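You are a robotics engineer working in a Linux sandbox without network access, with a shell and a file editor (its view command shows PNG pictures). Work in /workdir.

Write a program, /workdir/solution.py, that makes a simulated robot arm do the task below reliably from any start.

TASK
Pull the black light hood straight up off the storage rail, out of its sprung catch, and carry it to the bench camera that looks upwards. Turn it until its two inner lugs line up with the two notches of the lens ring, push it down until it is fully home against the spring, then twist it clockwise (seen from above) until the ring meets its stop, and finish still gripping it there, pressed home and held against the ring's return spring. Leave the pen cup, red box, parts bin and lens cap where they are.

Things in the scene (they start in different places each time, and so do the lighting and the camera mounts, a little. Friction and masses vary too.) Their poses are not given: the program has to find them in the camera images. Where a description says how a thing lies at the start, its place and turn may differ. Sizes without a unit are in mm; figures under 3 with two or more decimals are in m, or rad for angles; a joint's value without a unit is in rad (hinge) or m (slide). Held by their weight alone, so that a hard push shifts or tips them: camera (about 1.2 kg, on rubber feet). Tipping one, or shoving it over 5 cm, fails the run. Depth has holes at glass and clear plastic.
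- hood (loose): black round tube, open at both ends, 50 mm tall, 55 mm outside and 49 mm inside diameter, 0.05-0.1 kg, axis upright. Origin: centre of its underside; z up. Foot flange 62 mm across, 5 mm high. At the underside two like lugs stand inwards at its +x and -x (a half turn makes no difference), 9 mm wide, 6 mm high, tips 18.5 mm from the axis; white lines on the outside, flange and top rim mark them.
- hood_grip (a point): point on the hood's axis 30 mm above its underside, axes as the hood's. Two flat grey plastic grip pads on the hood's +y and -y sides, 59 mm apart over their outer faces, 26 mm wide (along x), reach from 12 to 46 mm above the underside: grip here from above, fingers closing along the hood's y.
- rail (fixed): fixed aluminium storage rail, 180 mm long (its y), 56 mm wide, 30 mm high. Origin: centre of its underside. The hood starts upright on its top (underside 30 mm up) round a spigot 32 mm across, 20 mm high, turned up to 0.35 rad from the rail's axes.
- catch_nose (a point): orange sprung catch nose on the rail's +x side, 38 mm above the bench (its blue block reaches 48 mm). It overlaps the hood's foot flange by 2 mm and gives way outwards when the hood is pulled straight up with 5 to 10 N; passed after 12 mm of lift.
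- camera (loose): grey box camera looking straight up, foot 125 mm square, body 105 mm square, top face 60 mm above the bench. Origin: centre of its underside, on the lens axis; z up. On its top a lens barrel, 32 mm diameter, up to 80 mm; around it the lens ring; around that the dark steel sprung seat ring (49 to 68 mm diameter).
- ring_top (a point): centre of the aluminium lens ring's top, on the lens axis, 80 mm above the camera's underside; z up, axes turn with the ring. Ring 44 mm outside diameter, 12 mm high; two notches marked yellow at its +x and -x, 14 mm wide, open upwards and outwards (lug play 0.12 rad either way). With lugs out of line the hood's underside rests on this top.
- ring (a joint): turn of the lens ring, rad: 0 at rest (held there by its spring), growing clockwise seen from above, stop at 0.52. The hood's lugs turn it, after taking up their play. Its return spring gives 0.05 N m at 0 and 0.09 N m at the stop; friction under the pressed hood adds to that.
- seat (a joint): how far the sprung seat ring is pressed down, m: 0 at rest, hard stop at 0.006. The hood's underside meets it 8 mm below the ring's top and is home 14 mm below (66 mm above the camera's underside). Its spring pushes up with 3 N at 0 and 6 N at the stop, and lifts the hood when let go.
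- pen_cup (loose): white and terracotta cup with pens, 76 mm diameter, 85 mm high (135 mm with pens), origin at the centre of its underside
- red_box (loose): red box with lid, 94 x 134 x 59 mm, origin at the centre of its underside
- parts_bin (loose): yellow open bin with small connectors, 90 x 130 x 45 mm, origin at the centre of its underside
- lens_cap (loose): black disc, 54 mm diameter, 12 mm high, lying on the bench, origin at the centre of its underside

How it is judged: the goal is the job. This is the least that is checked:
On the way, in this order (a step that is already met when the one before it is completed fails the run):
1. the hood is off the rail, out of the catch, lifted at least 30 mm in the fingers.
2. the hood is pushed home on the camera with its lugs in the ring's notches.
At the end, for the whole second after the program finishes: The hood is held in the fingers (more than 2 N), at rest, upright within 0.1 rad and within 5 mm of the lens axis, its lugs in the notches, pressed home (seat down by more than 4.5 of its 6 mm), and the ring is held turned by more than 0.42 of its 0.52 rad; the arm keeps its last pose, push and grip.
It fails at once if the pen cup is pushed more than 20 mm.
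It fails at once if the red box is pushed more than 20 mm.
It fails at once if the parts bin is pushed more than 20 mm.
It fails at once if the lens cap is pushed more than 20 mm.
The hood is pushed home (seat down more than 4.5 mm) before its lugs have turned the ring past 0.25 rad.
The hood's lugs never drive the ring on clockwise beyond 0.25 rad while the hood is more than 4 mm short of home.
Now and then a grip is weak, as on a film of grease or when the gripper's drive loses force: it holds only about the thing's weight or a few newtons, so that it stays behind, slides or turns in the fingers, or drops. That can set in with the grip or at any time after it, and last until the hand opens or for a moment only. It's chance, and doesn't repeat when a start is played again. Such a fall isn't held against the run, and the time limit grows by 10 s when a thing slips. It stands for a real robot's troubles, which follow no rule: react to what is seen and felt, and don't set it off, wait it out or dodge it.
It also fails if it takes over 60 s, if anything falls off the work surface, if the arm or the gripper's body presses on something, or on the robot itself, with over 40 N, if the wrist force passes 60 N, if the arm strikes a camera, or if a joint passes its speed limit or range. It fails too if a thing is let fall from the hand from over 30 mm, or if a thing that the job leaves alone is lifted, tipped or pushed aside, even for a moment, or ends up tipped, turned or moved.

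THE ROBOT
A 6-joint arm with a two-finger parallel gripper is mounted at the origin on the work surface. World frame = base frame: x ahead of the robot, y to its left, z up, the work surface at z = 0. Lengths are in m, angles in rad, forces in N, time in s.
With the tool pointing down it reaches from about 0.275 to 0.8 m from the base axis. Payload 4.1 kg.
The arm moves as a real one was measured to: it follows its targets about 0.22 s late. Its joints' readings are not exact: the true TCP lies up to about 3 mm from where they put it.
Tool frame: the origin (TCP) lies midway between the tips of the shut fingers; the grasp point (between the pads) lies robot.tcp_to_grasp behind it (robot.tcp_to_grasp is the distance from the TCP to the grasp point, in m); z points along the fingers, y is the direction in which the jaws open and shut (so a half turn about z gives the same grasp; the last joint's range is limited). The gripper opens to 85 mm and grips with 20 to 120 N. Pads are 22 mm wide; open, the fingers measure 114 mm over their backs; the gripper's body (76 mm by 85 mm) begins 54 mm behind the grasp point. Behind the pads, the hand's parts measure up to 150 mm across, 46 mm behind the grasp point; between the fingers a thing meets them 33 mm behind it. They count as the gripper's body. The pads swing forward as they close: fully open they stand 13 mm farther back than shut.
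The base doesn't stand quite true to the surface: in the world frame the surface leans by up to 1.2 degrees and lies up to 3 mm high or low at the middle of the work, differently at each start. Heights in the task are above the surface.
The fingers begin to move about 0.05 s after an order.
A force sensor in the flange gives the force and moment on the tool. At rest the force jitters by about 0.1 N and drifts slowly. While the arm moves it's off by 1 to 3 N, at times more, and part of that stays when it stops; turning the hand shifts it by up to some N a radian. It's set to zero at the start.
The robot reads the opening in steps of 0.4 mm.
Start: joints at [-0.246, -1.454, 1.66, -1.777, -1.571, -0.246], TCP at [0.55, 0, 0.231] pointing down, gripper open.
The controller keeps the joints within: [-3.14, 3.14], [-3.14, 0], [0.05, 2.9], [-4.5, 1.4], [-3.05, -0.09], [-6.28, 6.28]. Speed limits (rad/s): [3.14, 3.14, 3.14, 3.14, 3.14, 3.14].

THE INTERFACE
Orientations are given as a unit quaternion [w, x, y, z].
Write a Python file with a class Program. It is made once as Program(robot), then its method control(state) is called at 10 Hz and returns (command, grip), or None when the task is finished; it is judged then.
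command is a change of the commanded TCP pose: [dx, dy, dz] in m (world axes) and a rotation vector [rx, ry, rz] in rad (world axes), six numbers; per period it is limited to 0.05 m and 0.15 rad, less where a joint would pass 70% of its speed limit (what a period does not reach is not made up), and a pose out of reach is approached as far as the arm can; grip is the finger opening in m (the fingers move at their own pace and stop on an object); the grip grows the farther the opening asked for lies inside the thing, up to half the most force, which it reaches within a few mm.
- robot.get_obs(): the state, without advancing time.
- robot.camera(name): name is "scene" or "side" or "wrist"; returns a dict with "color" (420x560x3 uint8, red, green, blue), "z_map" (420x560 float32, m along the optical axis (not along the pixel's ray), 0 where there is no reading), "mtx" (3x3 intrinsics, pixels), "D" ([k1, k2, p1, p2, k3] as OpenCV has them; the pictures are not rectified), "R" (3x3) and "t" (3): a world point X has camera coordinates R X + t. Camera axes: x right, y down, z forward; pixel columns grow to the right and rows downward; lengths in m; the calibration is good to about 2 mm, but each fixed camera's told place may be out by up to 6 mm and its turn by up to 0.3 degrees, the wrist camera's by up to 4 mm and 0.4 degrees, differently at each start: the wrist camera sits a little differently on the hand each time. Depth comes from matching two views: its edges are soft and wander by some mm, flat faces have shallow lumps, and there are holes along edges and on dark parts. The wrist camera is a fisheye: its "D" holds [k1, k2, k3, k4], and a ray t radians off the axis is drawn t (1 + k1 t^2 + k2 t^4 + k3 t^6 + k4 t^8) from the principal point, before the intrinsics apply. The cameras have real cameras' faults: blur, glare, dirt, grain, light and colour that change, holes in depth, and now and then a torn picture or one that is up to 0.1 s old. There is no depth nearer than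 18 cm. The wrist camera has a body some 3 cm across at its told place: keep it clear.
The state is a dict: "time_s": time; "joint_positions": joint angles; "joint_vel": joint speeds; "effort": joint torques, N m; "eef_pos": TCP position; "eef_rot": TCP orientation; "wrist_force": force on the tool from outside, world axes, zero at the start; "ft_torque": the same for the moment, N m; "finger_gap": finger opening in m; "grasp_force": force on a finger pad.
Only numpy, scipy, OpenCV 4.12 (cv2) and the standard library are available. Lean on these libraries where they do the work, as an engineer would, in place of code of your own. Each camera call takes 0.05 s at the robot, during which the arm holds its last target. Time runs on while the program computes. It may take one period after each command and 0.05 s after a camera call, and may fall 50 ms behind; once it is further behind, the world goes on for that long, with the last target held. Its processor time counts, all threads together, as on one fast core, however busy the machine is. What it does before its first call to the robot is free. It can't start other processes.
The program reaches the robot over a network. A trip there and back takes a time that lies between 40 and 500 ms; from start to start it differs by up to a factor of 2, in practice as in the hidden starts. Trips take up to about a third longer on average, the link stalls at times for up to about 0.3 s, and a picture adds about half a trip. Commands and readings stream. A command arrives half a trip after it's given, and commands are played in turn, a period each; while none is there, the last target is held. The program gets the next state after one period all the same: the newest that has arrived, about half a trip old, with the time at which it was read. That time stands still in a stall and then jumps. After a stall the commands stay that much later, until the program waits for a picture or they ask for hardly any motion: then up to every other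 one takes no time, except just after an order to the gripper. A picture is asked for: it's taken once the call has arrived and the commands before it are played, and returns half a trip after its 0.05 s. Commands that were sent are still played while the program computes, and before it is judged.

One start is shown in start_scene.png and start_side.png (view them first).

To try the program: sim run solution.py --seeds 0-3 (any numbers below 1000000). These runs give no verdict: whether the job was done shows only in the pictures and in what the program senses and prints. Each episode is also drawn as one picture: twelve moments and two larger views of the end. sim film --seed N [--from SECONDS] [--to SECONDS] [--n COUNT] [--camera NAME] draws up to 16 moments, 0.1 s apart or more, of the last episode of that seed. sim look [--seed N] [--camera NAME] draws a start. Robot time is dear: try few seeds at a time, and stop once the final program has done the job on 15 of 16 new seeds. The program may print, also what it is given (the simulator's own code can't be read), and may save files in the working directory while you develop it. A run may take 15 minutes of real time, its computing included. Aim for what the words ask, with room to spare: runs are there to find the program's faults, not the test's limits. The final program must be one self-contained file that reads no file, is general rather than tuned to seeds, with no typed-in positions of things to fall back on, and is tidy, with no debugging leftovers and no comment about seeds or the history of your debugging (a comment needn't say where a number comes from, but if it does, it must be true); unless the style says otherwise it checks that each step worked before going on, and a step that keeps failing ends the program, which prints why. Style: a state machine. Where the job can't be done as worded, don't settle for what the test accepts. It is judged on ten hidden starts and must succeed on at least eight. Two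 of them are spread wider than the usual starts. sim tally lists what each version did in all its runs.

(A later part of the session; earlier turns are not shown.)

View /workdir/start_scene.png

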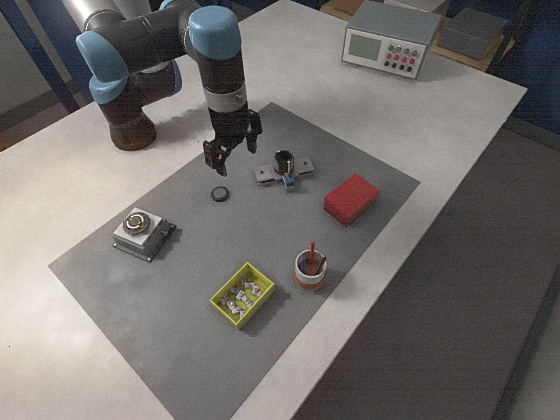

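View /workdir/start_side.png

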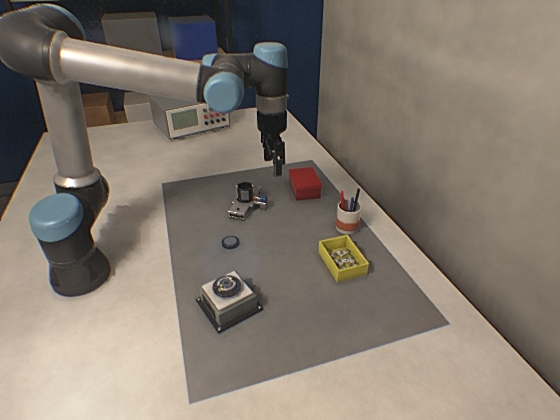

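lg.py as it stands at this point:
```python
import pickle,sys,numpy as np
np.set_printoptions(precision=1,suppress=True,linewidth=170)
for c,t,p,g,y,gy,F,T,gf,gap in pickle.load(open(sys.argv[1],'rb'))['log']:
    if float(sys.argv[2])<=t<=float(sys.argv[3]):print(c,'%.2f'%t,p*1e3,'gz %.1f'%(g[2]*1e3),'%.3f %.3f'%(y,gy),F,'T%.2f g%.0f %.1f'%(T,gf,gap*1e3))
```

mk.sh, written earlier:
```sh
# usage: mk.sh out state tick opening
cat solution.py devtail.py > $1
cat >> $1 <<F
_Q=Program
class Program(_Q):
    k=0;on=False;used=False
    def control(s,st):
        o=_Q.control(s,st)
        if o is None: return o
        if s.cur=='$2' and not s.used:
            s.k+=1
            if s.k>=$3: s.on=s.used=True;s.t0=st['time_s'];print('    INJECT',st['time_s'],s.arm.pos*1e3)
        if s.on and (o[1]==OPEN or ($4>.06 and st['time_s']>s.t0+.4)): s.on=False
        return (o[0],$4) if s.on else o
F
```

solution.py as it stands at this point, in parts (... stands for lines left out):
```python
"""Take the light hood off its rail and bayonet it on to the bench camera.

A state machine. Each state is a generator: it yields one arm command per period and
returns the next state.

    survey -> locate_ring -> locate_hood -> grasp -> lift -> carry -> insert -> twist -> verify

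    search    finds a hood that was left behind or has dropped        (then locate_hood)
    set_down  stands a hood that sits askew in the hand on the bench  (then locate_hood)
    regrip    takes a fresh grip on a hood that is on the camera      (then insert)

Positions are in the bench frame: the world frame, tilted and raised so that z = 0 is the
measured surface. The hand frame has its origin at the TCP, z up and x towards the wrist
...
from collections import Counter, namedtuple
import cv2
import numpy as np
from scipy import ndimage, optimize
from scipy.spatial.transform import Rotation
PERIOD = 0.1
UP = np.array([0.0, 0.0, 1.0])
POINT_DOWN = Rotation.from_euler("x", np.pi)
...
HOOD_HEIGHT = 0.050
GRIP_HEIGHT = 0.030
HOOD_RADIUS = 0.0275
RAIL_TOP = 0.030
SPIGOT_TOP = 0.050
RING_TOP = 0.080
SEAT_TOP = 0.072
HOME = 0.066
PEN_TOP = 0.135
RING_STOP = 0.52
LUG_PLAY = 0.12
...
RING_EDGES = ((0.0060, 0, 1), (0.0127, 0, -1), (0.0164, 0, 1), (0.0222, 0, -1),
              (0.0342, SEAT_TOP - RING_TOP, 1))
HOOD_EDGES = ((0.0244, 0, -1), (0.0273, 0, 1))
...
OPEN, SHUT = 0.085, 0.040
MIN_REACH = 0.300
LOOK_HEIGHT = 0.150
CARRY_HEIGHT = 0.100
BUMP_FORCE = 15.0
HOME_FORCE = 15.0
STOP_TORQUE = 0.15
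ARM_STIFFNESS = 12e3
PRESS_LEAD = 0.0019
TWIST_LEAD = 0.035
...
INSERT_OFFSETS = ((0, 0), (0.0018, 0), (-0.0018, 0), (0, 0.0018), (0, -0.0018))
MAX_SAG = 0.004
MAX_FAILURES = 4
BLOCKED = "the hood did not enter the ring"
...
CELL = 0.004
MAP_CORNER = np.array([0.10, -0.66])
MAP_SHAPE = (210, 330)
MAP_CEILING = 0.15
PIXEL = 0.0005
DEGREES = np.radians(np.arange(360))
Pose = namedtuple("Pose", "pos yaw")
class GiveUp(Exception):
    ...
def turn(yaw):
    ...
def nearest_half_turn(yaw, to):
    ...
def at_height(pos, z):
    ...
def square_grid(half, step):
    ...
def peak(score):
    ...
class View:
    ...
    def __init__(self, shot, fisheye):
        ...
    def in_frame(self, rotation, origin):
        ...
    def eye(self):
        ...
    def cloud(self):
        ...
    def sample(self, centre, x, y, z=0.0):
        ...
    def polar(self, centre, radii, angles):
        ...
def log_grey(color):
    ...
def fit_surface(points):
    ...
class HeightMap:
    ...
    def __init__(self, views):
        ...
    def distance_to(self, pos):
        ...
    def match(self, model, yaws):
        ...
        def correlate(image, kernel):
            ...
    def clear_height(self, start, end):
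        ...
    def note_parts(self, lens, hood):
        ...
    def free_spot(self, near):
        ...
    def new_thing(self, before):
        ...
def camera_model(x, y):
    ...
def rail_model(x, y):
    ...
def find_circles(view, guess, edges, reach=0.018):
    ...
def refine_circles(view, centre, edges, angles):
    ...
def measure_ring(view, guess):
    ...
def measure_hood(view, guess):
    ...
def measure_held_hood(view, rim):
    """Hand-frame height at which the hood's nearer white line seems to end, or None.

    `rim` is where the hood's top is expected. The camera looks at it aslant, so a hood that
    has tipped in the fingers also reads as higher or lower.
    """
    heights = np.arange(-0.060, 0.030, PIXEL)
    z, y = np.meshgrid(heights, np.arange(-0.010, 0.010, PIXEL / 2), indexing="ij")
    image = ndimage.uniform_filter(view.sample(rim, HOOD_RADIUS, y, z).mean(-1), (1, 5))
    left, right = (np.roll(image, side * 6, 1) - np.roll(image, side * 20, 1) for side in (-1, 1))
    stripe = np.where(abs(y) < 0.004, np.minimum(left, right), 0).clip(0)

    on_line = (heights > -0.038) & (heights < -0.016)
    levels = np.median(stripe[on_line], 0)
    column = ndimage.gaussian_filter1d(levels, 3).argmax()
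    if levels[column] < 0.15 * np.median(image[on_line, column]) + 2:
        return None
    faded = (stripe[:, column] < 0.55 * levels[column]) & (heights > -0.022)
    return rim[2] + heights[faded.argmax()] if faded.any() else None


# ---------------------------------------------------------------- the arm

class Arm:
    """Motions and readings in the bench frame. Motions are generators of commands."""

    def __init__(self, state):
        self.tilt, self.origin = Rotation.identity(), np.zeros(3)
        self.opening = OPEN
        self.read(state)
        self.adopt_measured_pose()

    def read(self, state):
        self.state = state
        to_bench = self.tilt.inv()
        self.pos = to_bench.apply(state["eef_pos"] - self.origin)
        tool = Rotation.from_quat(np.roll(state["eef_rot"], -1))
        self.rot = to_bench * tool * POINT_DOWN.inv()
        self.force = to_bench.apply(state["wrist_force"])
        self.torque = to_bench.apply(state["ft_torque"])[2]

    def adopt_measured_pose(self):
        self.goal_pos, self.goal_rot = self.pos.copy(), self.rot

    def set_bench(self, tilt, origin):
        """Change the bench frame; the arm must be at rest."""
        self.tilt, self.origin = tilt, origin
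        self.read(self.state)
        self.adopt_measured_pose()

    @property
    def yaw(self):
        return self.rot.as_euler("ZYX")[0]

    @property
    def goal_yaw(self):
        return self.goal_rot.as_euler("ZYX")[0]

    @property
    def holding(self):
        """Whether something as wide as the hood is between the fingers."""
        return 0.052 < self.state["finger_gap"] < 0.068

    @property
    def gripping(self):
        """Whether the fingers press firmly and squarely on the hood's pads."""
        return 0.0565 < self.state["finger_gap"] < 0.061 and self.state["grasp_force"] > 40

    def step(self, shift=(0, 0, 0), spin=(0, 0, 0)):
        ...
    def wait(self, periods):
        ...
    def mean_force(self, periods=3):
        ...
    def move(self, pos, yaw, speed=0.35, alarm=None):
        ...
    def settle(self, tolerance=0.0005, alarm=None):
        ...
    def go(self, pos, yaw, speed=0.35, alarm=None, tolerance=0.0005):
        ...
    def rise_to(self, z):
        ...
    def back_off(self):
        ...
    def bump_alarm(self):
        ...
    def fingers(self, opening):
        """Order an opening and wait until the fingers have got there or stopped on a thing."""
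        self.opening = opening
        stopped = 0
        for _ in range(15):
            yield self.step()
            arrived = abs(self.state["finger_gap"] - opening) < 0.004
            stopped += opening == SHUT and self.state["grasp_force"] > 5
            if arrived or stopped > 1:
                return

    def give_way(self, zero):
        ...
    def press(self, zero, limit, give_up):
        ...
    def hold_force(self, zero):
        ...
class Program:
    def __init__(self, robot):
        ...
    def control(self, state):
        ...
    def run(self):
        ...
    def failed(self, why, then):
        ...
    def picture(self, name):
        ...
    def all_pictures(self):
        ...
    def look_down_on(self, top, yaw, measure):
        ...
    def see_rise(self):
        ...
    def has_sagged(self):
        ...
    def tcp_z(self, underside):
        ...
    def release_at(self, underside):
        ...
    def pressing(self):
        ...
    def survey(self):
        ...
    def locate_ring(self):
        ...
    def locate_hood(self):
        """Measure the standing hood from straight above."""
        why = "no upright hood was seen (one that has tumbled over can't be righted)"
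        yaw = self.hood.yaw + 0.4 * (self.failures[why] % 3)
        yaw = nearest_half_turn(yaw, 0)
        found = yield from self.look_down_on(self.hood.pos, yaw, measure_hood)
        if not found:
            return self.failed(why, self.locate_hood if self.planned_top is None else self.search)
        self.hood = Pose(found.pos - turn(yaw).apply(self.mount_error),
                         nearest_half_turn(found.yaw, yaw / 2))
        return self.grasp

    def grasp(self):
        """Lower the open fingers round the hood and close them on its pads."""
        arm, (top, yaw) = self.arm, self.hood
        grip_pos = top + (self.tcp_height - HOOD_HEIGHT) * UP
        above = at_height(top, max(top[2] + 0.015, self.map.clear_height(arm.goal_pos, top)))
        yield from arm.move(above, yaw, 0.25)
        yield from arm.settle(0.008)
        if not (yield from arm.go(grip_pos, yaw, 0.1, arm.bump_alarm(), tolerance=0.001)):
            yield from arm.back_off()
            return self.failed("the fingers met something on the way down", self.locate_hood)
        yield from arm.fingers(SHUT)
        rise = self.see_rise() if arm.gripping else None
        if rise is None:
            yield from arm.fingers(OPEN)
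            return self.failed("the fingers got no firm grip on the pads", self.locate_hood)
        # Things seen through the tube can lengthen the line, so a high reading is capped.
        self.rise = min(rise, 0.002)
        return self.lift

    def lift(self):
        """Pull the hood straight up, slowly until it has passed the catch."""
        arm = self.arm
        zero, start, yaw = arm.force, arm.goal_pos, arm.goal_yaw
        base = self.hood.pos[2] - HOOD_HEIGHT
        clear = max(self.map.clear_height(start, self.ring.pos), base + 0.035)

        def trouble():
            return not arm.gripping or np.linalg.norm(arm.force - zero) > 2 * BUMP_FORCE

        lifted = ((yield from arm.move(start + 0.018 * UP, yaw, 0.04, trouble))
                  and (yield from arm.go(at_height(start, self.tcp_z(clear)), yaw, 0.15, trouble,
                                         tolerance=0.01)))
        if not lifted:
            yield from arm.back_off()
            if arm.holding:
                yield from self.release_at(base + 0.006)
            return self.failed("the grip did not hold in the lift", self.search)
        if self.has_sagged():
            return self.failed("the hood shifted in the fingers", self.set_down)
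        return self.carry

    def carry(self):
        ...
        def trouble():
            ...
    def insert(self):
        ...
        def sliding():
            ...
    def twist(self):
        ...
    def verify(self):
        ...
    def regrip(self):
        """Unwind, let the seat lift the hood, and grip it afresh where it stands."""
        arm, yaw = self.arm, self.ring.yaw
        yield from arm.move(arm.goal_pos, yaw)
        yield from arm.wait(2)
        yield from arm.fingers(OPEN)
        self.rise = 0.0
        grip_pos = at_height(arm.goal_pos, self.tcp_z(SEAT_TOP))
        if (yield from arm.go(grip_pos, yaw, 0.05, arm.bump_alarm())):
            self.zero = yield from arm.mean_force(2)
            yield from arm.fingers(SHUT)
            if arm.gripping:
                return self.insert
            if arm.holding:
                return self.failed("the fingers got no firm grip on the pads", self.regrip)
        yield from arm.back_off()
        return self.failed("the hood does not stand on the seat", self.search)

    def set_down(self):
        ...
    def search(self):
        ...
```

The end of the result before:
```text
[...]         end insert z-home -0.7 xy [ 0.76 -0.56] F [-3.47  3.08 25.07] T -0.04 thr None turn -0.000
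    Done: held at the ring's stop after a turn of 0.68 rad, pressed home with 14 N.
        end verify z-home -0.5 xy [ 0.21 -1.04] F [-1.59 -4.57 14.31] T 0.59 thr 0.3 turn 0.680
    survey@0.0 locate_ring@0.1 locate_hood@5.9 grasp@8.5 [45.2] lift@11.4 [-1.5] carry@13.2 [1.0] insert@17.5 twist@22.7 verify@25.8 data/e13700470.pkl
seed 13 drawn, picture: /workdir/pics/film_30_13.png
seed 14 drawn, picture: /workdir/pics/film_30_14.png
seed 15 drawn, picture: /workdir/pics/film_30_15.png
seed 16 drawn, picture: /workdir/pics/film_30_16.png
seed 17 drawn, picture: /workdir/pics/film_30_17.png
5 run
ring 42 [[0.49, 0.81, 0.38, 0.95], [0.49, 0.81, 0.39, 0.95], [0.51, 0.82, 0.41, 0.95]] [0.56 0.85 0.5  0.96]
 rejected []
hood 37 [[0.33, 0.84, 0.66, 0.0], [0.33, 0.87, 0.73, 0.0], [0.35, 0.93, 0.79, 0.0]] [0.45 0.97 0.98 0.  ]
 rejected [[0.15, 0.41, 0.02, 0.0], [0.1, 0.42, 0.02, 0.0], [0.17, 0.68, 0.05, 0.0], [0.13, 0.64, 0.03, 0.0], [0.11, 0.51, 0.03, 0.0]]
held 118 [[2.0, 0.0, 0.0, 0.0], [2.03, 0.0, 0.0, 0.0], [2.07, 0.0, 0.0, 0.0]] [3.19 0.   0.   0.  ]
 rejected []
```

```bash
cd /workdir; python3 lg.py data/e8628051.pkl 14 19 | awk '{print $1,$2,$(NF-1),$NF}' | tr '\n' ';'; echo; python3 lg.py data/e2575700.pkl 21 23.5 | awk '{print $1,$2,$(NF-1),$NF}' | tr '\n' ';'; echo;  for f in e2575700 e14279550 e7254795; do python3 lg.py data/$f.pkl 11.8 15 | awk '{print $2,$(NF-1),$NF}' | tr '\n' ';'; echo; done
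```

View /workdir/pics/film_30_16.png

```text
carry 14.07 g65 57.9;carry 14.45 g50 58.2;carry 14.56 g5 59.0;carry 14.65 g71 57.9;carry 14.76 g71 57.9;carry 14.86 g71 57.9;carry 14.96 g71 57.9;carry 15.06 g71 57.9;carry 15.16 g71 57.9;carry 15.26 g71 57.9;carry 15.36 g71 57.9;carry 15.46 g71 57.9;carry 15.56 g71 57.9;carry 15.66 g71 57.9;carry 15.76 g71 57.9;carry 15.85 g71 57.9;carry 15.96 g71 57.9;carry 16.06 g71 57.9;carry 16.16 g71 57.9;carry 16.26 g71 57.9;carry 16.36 g71 57.9;carry 16.46 g71 57.9;carry 16.56 g71 57.9;carry 16.66 g71 57.9;carry 16.76 g71 57.9;carry 16.86 g71 57.9;carry 16.94 g71 57.9;carry 17.06 g71 57.9;carry 17.16 g71 57.9;carry 17.26 g71 57.9;carry 17.57 g71 57.9;carry 17.67 g71 57.9;carry 17.77 g71 57.9;carry 17.88 g71 57.9;carry 17.98 g71 57.9;carry 18.07 g71 57.9;carry 18.18 g71 57.9;carry 18.27 g71 57.9;carry 18.38 g71 57.9;carry 18.48 g71 57.9;insert 18.58 g71 57.9;insert 18.68 g71 57.9;insert 18.76 g71 57.9;insert 18.87 g71 57.9;insert 18.98 g71 57.9;
grasp 21.00 g0 85.0;grasp 21.11 g0 85.0;grasp 21.18 g0 85.0;grasp 21.31 g0 85.0;grasp 21.40 g0 77.2;grasp 21.51 g0 62.3;grasp 21.51 g0 62.3;grasp 21.51 g0 62.3;grasp 21.80 g49 58.2;grasp 21.89 g2 59.0;grasp 22.01 g2 59.0;grasp 22.10 g2 59.0;grasp 22.21 g2 59.0;grasp 22.30 g2 59.0;grasp 22.40 g2 59.0;grasp 22.50 g2 59.0;grasp 22.61 g2 59.0;grasp 22.70 g2 59.0;grasp 22.77 g2 59.0;grasp 22.90 g2 59.0;grasp 23.01 g0 71.6;grasp 23.07 g0 79.4;grasp 23.07 g0 79.4;locate_hood 23.31 g0 85.0;locate_hood 23.38 g0 85.0;locate_hood 23.49 g0 85.0;
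11.85 g0 85.0;11.95 g0 85.0;12.03 g0 85.0;12.16 g0 78.3;12.26 g0 64.6;12.35 g66 58.2;12.46 g66 58.2;12.88 g7 59.0;12.98 g4 59.0;13.38 g64 58.2;13.49 g65 58.2;13.51 g65 58.2;13.51 g65 58.2;13.80 g65 58.2;13.89 g0 61.6;13.99 g0 75.3;14.09 g0 85.0;14.19 g0 85.0;14.29 g0 85.0;14.39 g0 85.0;14.50 g0 85.0;14.59 g0 85.0;14.69 g0 85.0;14.80 g0 85.0;14.89 g0 85.0;14.98 g0 85.0;
11.87 g65 58.2;11.97 g65 58.2;12.29 g3 59.0;12.39 g3 59.0;12.73 g3 59.0;12.83 g3 59.0;12.93 g3 59.0;13.03 g0 62.3;13.13 g0 77.2;13.22 g0 85.0;13.33 g0 85.0;13.43 g0 85.0;13.53 g0 85.0;13.62 g0 85.0;13.73 g0 85.0;13.82 g0 85.0;13.93 g0 85.0;14.03 g0 85.0;14.13 g0 85.0;14.22 g0 85.0;14.33 g0 85.0;14.43 g0 85.0;14.53 g0 85.0;14.63 g0 85.0;14.73 g0 85.0;14.82 g0 85.0;14.93 g0 85.0;
11.86 g0 85.0;11.96 g0 85.0;12.07 g0 85.0;12.16 g0 85.0;12.23 g0 85.0;12.36 g0 85.0;12.47 g0 85.0;12.57 g0 85.0;12.66 g0 85.0;12.77 g0 85.0;12.86 g0 85.0;12.88 g0 85.0;13.07 g0 85.0;13.16 g0 85.0;13.26 g0 85.0;13.36 g0 85.0;13.46 g0 77.2;13.56 g0 63.4;13.66 g66 58.2;13.75 g66 58.2;14.18 g1 59.0;14.29 g1 59.0;14.67 g1 59.0;14.78 g1 59.0;14.88 g1 59.0;14.98 g1 59.0;
```

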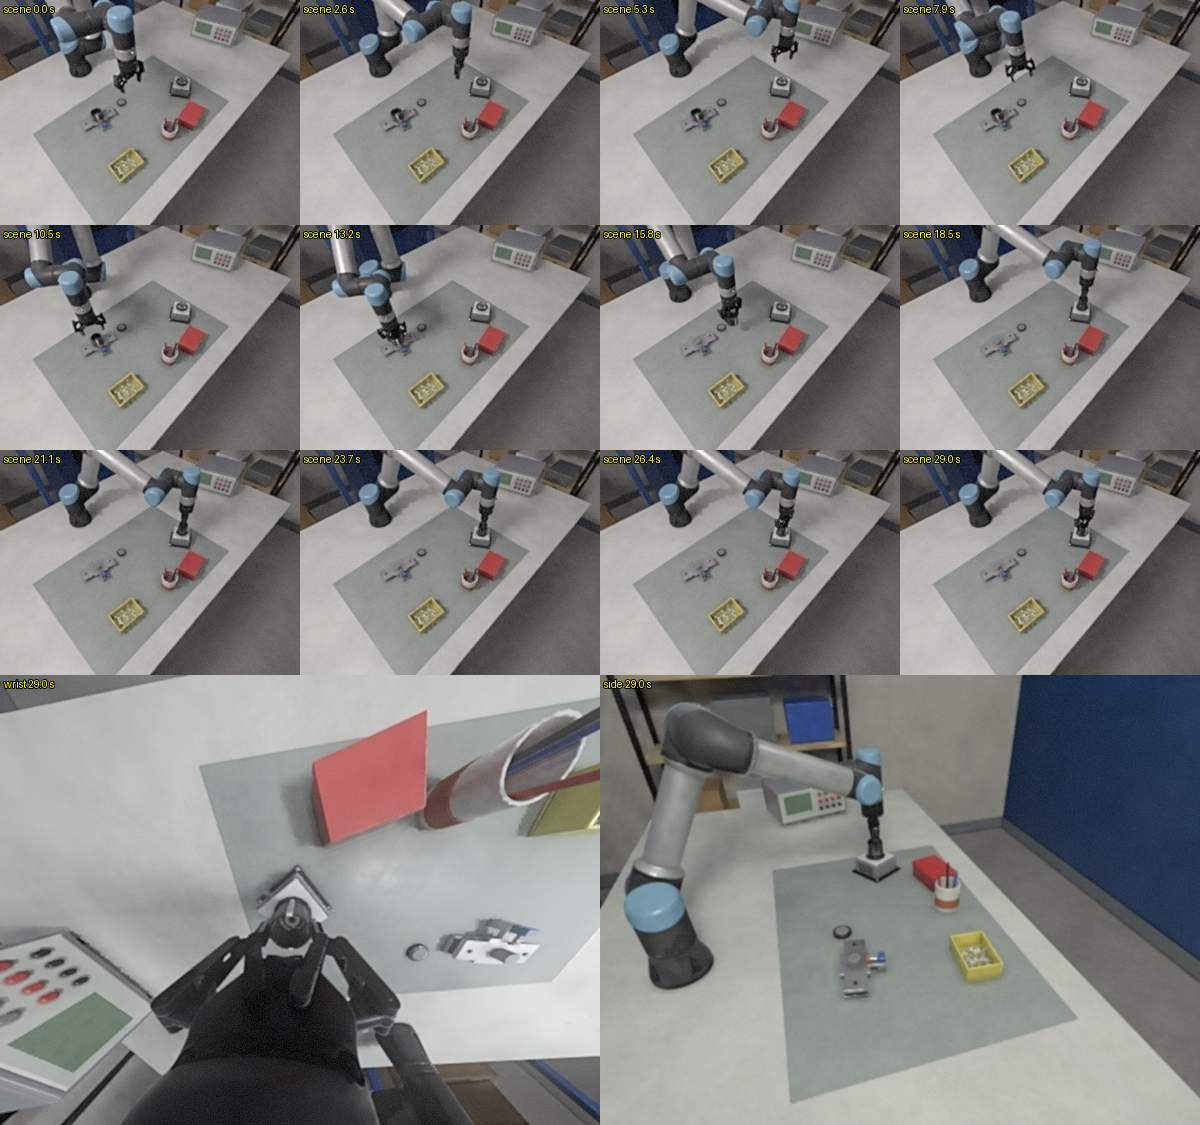

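```bash
cd /workdir; python3 - <<'E'
s=open('solution.py').read()
def rep(a,b):
    global s
    assert s.count(a)==1,(s.count(a),a)
    s=s.replace(a,b)
rep('''["grasp_force"] > 5
            if arrived or stopped > 1:''','''["grasp_force"] > 0.5
            if arrived or stopped > 2:''')
rep('''        return self.grasp

    def grasp(self):
        """Lower the open fingers round the hood and close them on its pads."""''','''        return self.approach

    def approach(self):
        """Lower the open fingers round the hood, level with its pads."""''')
rep('''        yield from arm.fingers(SHUT)
        rise = self.see_rise() if arm.gripping else None
        if rise is None:
            yield from arm.fingers(OPEN)
            return self.failed("the fingers got no firm grip on the pads", self.locate_hood)
''','''        return self.grasp

    def grasp(self):
        """Close the fingers, and check by feel and by sight that they have the hood."""
        arm = self.arm
        yield from arm.fingers(SHUT)
        if arm.on_pads and not arm.gripping:
            yield from arm.fingers(OPEN)
            return self.failed("the grip is weak", self.grasp)
        rise = self.see_rise() if arm.gripping else None
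        if rise is None:
            yield from arm.fingers(OPEN)
            return self.failed("the hood is not square between the fingers", self.locate_hood)
''')
rep('''    @property
    def gripping(self):
        """Whether the fingers press firmly and squarely on the hood's pads."""
        return 0.0565 < self.state["finger_gap"] < 0.061 and self.state["grasp_force"] > 40
''','''    @property
    def on_pads(self):
        """Whether the opening is that of fingers lying flat on the hood's pads."""
        return 0.0565 < self.state["finger_gap"] < 0.061

    @property
    def gripping(self):
        return self.on_pads and self.state["grasp_force"] > 40
''')
rep('''            yield from arm.back_off()
            if arm.holding:
                yield from self.release_at''','''            unmoved = arm.on_pads and arm.pos[2] < start[2] + 0.002
            yield from arm.back_off()
            if unmoved:
                yield from arm.fingers(OPEN)
                yield from arm.go(start, yaw, 0.1, tolerance=0.001)
                return self.failed("the grip is weak", self.grasp)
            if arm.holding:
                yield from self.release_at''')
rep('''return self.failed("the fingers got no firm grip on the pads", self.regrip)''','''return self.failed("the new grip is weak", self.regrip)''')
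rep('''    survey -> locate_ring -> locate_hood -> grasp -> lift -> carry -> insert -> twist -> verify
''','''    survey -> locate_ring -> locate_hood -> approach -> grasp -> lift -> carry
           -> insert -> twist -> verify
''')
open('solution.py','w').write(s)
E
python3 -m pyflakes solution.py 2>/dev/null; awk 'length>100' solution.py; sim run solution.py --seeds 100-107 | grep -v drawn
```

```text
seed 100: ran (30.31 s, 0.75 s of it while the program computed)
  peaks (forces smoothed over 0.04 s; joint_speed as a share of its limit): {'wrist_N': 21.68, 'joint_speed': 0.42}
  printed:
    Done: held at the ring's stop after a turn of 0.70 rad, pressed home with 14 N.
seed 101: ran (27.73 s, 0.75 s of it while the program computed)
  peaks (forces smoothed over 0.04 s; joint_speed as a share of its limit): {'wrist_N': 20.33, 'joint_speed': 0.45}
  printed:
    Done: held at the ring's stop after a turn of 0.68 rad, pressed home with 15 N.
seed 102: ran (33.27 s, 0.76 s of it while the program computed)
  peaks (forces smoothed over 0.04 s; joint_speed as a share of its limit): {'wrist_N': 19.59, 'joint_speed': 0.4}
  printed:
    13.9 s: the grip is weak; next: grasp
    Done: held at the ring's stop after a turn of 0.68 rad, pressed home with 15 N.
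seed 103: ran (34.8 s, 0.78 s of it while the program computed)
  peaks (forces smoothed over 0.04 s; joint_speed as a share of its limit): {'wrist_N': 27.53, 'joint_speed': 0.42}
  printed:
    14.5 s: the grip is weak; next: grasp
    Done: held at the ring's stop after a turn of 0.69 rad, pressed home with 15 N.
seed 104: ran (31.34 s, 0.73 s of it while the program computed)
  peaks (forces smoothed over 0.04 s; joint_speed as a share of its limit): {'wrist_N': 24.14, 'joint_speed': 0.41}
  printed:
    Done: held at the ring's stop after a turn of 0.69 rad, pressed home with 15 N.
seed 105: ran (30.44 s, 0.77 s of it while the program computed)
  peaks (forces smoothed over 0.04 s; joint_speed as a share of its limit): {'wrist_N': 19.8, 'joint_speed': 0.4}
  printed:
    Done: held at the ring's stop after a turn of 0.68 rad, pressed home with 14 N.
seed 106: ran (28.76 s, 0.78 s of it while the program computed)
  peaks (forces smoothed over 0.04 s; joint_speed as a share of its limit): {'wrist_N': 19.37, 'joint_speed': 0.41}
  printed:
    Done: held at the ring's stop after a turn of 0.68 rad, pressed home with 16 N.
seed 107: ran (33.21 s, 0.76 s of it while the program computed)
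  peaks (forces smoothed over 0.04 s; joint_speed as a share of its limit): {'wrist_N': 23.33, 'joint_speed': 0.4}
  printed:
    Done: held at the ring's stop after a turn of 0.69 rad, pressed home with 15 N.
8 run
```

```bash
cd /workdir; sim run solution.py --seeds 108-115 | grep -v drawn; sim tally; python3 - <<'E'
import cv2,glob,numpy as np,re
fs=[glob.glob(f'pics/film_*_{s}.png')[-1] for s in range(100,116)]
t=[]
for s,f in zip(range(100,116),fs):
    im=cv2.imread(f)[675:];a=cv2.resize(im[150:310,210:370],(240,240));b=cv2.resize(im[60:420,720:1080],(240,240));x=np.hstack([a,b]);cv2.putText(x,str(s),(3,15),0,.5,(0,255,0));t.append(x)
cv2.imwrite('o.png',np.vstack([np.hstack(t[i:i+4]) for i in range(0,16,4)]))
E
```

View /workdir/o.png

```text
seed 108: ran (29.12 s, 0.75 s of it while the program computed)
  peaks (forces smoothed over 0.04 s; joint_speed as a share of its limit): {'wrist_N': 19.59, 'joint_speed': 0.41}
  printed:
    Done: held at the ring's stop after a turn of 0.69 rad, pressed home with 15 N.
seed 109: ran (34.45 s, 0.78 s of it while the program computed)
  peaks (forces smoothed over 0.04 s; joint_speed as a share of its limit): {'wrist_N': 19.32, 'joint_speed': 0.41}
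  printed:
    23.7 s: the grip did not bear the push; next: regrip
    Done: held at the ring's stop after a turn of 0.68 rad, pressed home with 16 N.
seed 110: ran (30.4 s, 0.74 s of it while the program computed)
  peaks (forces smoothed over 0.04 s; joint_speed as a share of its limit): {'wrist_N': 18.53, 'joint_speed': 0.41}
  printed:
    Done: held at the ring's stop after a turn of 0.68 rad, pressed home with 15 N.
seed 111: ran (28.37 s, 0.78 s of it while the program computed)
  peaks (forces smoothed over 0.04 s; joint_speed as a share of its limit): {'wrist_N': 27.54, 'joint_speed': 0.42}
  printed:
    Done: held at the ring's stop after a turn of 0.69 rad, pressed home with 15 N.
seed 112: ran (31.94 s, 0.72 s of it while the program computed)
  peaks (forces smoothed over 0.04 s; joint_speed as a share of its limit): {'wrist_N': 21.3, 'joint_speed': 0.41}
  printed:
    Done: held at the ring's stop after a turn of 0.69 rad, pressed home with 15 N.
seed 113: ran (31.13 s, 0.74 s of it while the program computed)
  peaks (forces smoothed over 0.04 s; joint_speed as a share of its limit): {'wrist_N': 26.34, 'joint_speed': 0.41}
  printed:
    Done: held at the ring's stop after a turn of 0.67 rad, pressed home with 16 N.
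seed 114: ran (28.82 s, 0.74 s of it while the program computed)
  peaks (forces smoothed over 0.04 s; joint_speed as a share of its limit): {'wrist_N': 20.68, 'joint_speed': 0.44}
  printed:
    Done: held at the ring's stop after a turn of 0.68 rad, pressed home with 15 N.
seed 115: ran (31.38 s, 0.74 s of it while the program computed)
  peaks (forces smoothed over 0.04 s; joint_speed as a share of its limit): {'wrist_N': 22.46, 'joint_speed': 0.41}
  printed:
    13.6 s: the grip is weak; next: grasp
    Done: held at the ring's stop after a turn of 0.68 rad, pressed home with 15 N.
8 run
versions 1-4: 10 runs
version 5, dev.py: 6 runs, on seeds 1,3-7; peak wrist force 26 N, highest fall 0 mm, largest shift of a thing to be left alone 0 mm
version 6, d1.py: 1 runs, on seeds 8; peak wrist force 35 N, highest fall 19 mm, largest shift of a thing to be left alone 0 mm
version 7, d2.py: 1 runs, on seeds 9; peak wrist force 6 N, highest fall 40 mm, largest shift of a thing to be left alone 0 mm
version 8, d3.py: 1 runs, on seeds 10; peak wrist force 7 N, highest fall 131 mm, largest shift of a thing to be left alone 0 mm
version 9, d4.py: 1 runs, on seeds 11; peak wrist force 31 N, highest fall 0 mm, largest shift of a thing to be left alone 0 mm
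version 10, d1.py: 1 runs, on seeds 8; peak wrist force 29 N, highest fall 2 mm, largest shift of a thing to be left alone 0 mm
version 11, d2.py: 1 runs, on seeds 9; peak wrist force 6 N, highest fall 20 mm, largest shift of a thing to be left alone 0 mm
version 12, d3.py: 1 runs, on seeds 10; peak wrist force 24 N, highest fall 6 mm, largest shift of a thing to be left alone 0 mm
version 13, d4.py: 1 runs, on seeds 11; peak wrist force 35 N, highest fall 1 mm, largest shift of a thing to be left alone 0 mm
version 14, d4.py: 1 runs, on seeds 12; peak wrist force 33 N, highest fall 0 mm, largest shift of a thing to be left alone 0 mm
version 15, dev.py: 5 runs, on seeds 13-17; peak wrist force 25 N, highest fall 0 mm, largest shift of a thing to be left alone 0 mm
version 16, solution.py as it stands: 16 runs, on seeds 100-115; peak wrist force 28 N, highest fall 0 mm, largest shift of a thing to be left alone 0 mm
```

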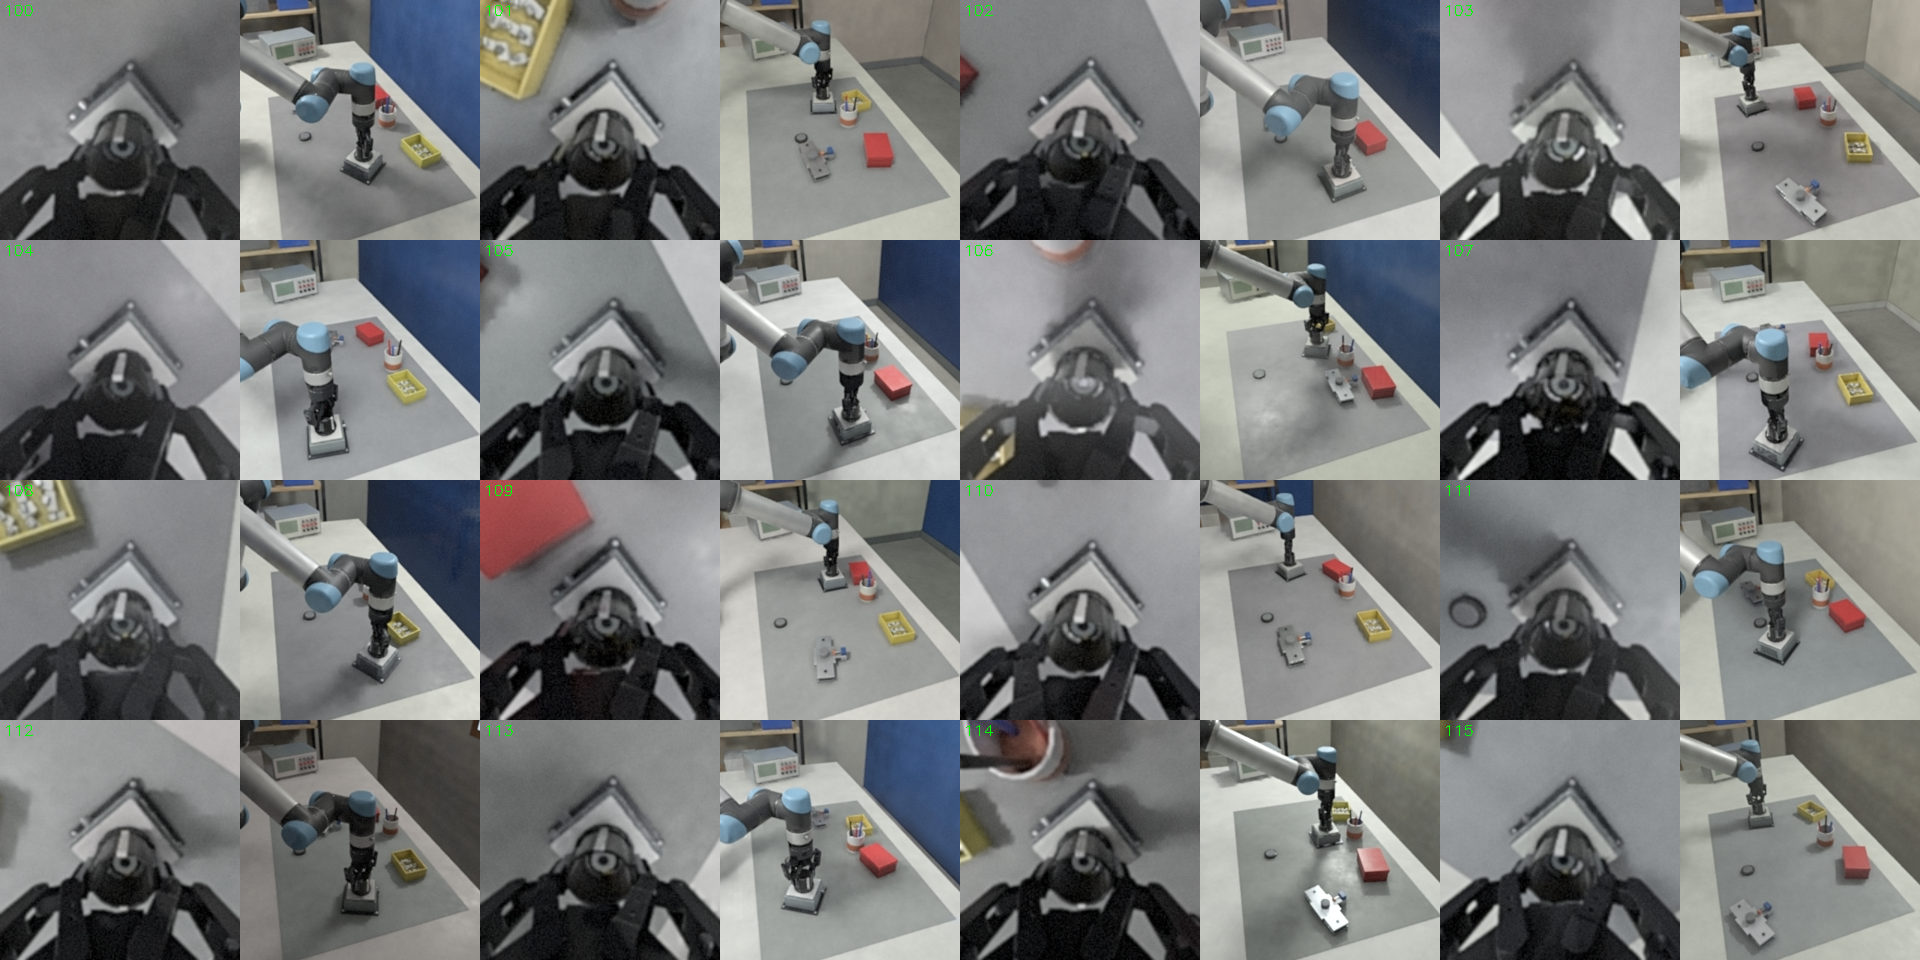

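```bash
cd /workdir; rm -rf data __pycache__ base.py fine.py probe*.py d[1-4].py dev.py devtail.py mk.sh lg.py t.py t[2-5].py v.py v[2-6].py o.png o2.png cam.png hood.png; ls; grep -niE "seed|debug|pickle|open\(" solution.py; sed -n '1,75p;/^def measure_held_hood/,/^class Arm/p' solution.py; sim tally | tail -1
```

```text
pics
solution.py
start_scene.png
start_side.png
"""Take the light hood off its rail and bayonet it on to the bench camera.

A state machine. Each state is a generator: it yields one arm command per period and
returns the next state.

    survey -> locate_ring -> locate_hood -> approach -> grasp -> lift -> carry
           -> insert -> twist -> verify

    search    finds a hood that was left behind or has dropped        (then locate_hood)
    set_down  stands a hood that sits askew in the hand on the bench  (then locate_hood)
    regrip    takes a fresh grip on a hood that is on the camera      (then insert)

Positions are in the bench frame: the world frame, tilted and raised so that z = 0 is the
measured surface. The hand frame has its origin at the TCP, z up and x towards the wrist
camera; the hand's yaw is the turn of that frame about the bench's z.
"""
from collections import Counter, namedtuple

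import cv2
import numpy as np
from scipy import ndimage, optimize
from scipy.spatial.transform import Rotation

PERIOD = 0.1
UP = np.array([0.0, 0.0, 1.0])
POINT_DOWN = Rotation.from_euler("x", np.pi)

# The parts (m, rad).
HOOD_HEIGHT = 0.050
GRIP_HEIGHT = 0.030
HOOD_RADIUS = 0.0275
RAIL_TOP = 0.030
SPIGOT_TOP = 0.050
RING_TOP = 0.080
SEAT_TOP = 0.072
HOME = 0.066
PEN_TOP = 0.135
RING_STOP = 0.52
LUG_PLAY = 0.12

# Round edges seen from above: radius, height over the top face, +1 if brighter outside.
RING_EDGES = ((0.0060, 0, 1), (0.0127, 0, -1), (0.0164, 0, 1), (0.0222, 0, -1),
              (0.0342, SEAT_TOP - RING_TOP, 1))
HOOD_EDGES = ((0.0244, 0, -1), (0.0273, 0, 1))

# Handling (m, N, N m).
OPEN, SHUT = 0.085, 0.040
MIN_REACH = 0.300
LOOK_HEIGHT = 0.150
CARRY_HEIGHT = 0.100
BUMP_FORCE = 15.0
HOME_FORCE = 15.0
STOP_TORQUE = 0.15
ARM_STIFFNESS = 12e3
PRESS_LEAD = 0.0019
TWIST_LEAD = 0.035
# Hand-frame offsets tried in turn while the hood lands on the ring instead of entering it.
INSERT_OFFSETS = ((0, 0), (0.0018, 0), (-0.0018, 0), (0, 0.0018), (0, -0.0018))
MAX_SAG = 0.004
MAX_FAILURES = 4
BLOCKED = "the hood did not enter the ring"

# Height map: cell size, corner and shape. Close-ups are resampled to PIXEL.
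CELL = 0.004
MAP_CORNER = np.array([0.10, -0.66])
MAP_SHAPE = (210, 330)
MAP_CEILING = 0.15
PIXEL = 0.0005
DEGREES = np.radians(np.arange(360))

Pose = namedtuple("Pose", "pos yaw")


class GiveUp(Exception):
    """The job can't be finished; the message says why."""
def measure_held_hood(view, rim):
    """Hand-frame height at which the hood's nearer white line seems to end, or None.

    `rim` is where the hood's top is expected. The camera looks at it aslant, so a hood that
    has tipped in the fingers also reads as higher or lower.
    """
    heights = np.arange(-0.060, 0.030, PIXEL)
    z, y = np.meshgrid(heights, np.arange(-0.010, 0.010, PIXEL / 2), indexing="ij")
    image = ndimage.uniform_filter(view.sample(rim, HOOD_RADIUS, y, z).mean(-1), (1, 5))
    left, right = (np.roll(image, side * 6, 1) - np.roll(image, side * 20, 1) for side in (-1, 1))
    stripe = np.where(abs(y) < 0.004, np.minimum(left, right), 0).clip(0)

    on_line = (heights > -0.038) & (heights < -0.016)
    levels = np.median(stripe[on_line], 0)
    column = ndimage.gaussian_filter1d(levels, 3).argmax()
    if levels[column] < 0.15 * np.median(image[on_line, column]) + 2:
        return None
    faded = (stripe[:, column] < 0.55 * levels[column]) & (heights > -0.022)
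    return rim[2] + heights[faded.argmax()] if faded.any() else None


# ---------------------------------------------------------------- the arm

class Arm:
version 16, solution.py as it stands: 16 runs, on seeds 100-115; peak wrist force 28 N, highest fall 0 mm, largest shift of a thing to be left alone 0 mm
```

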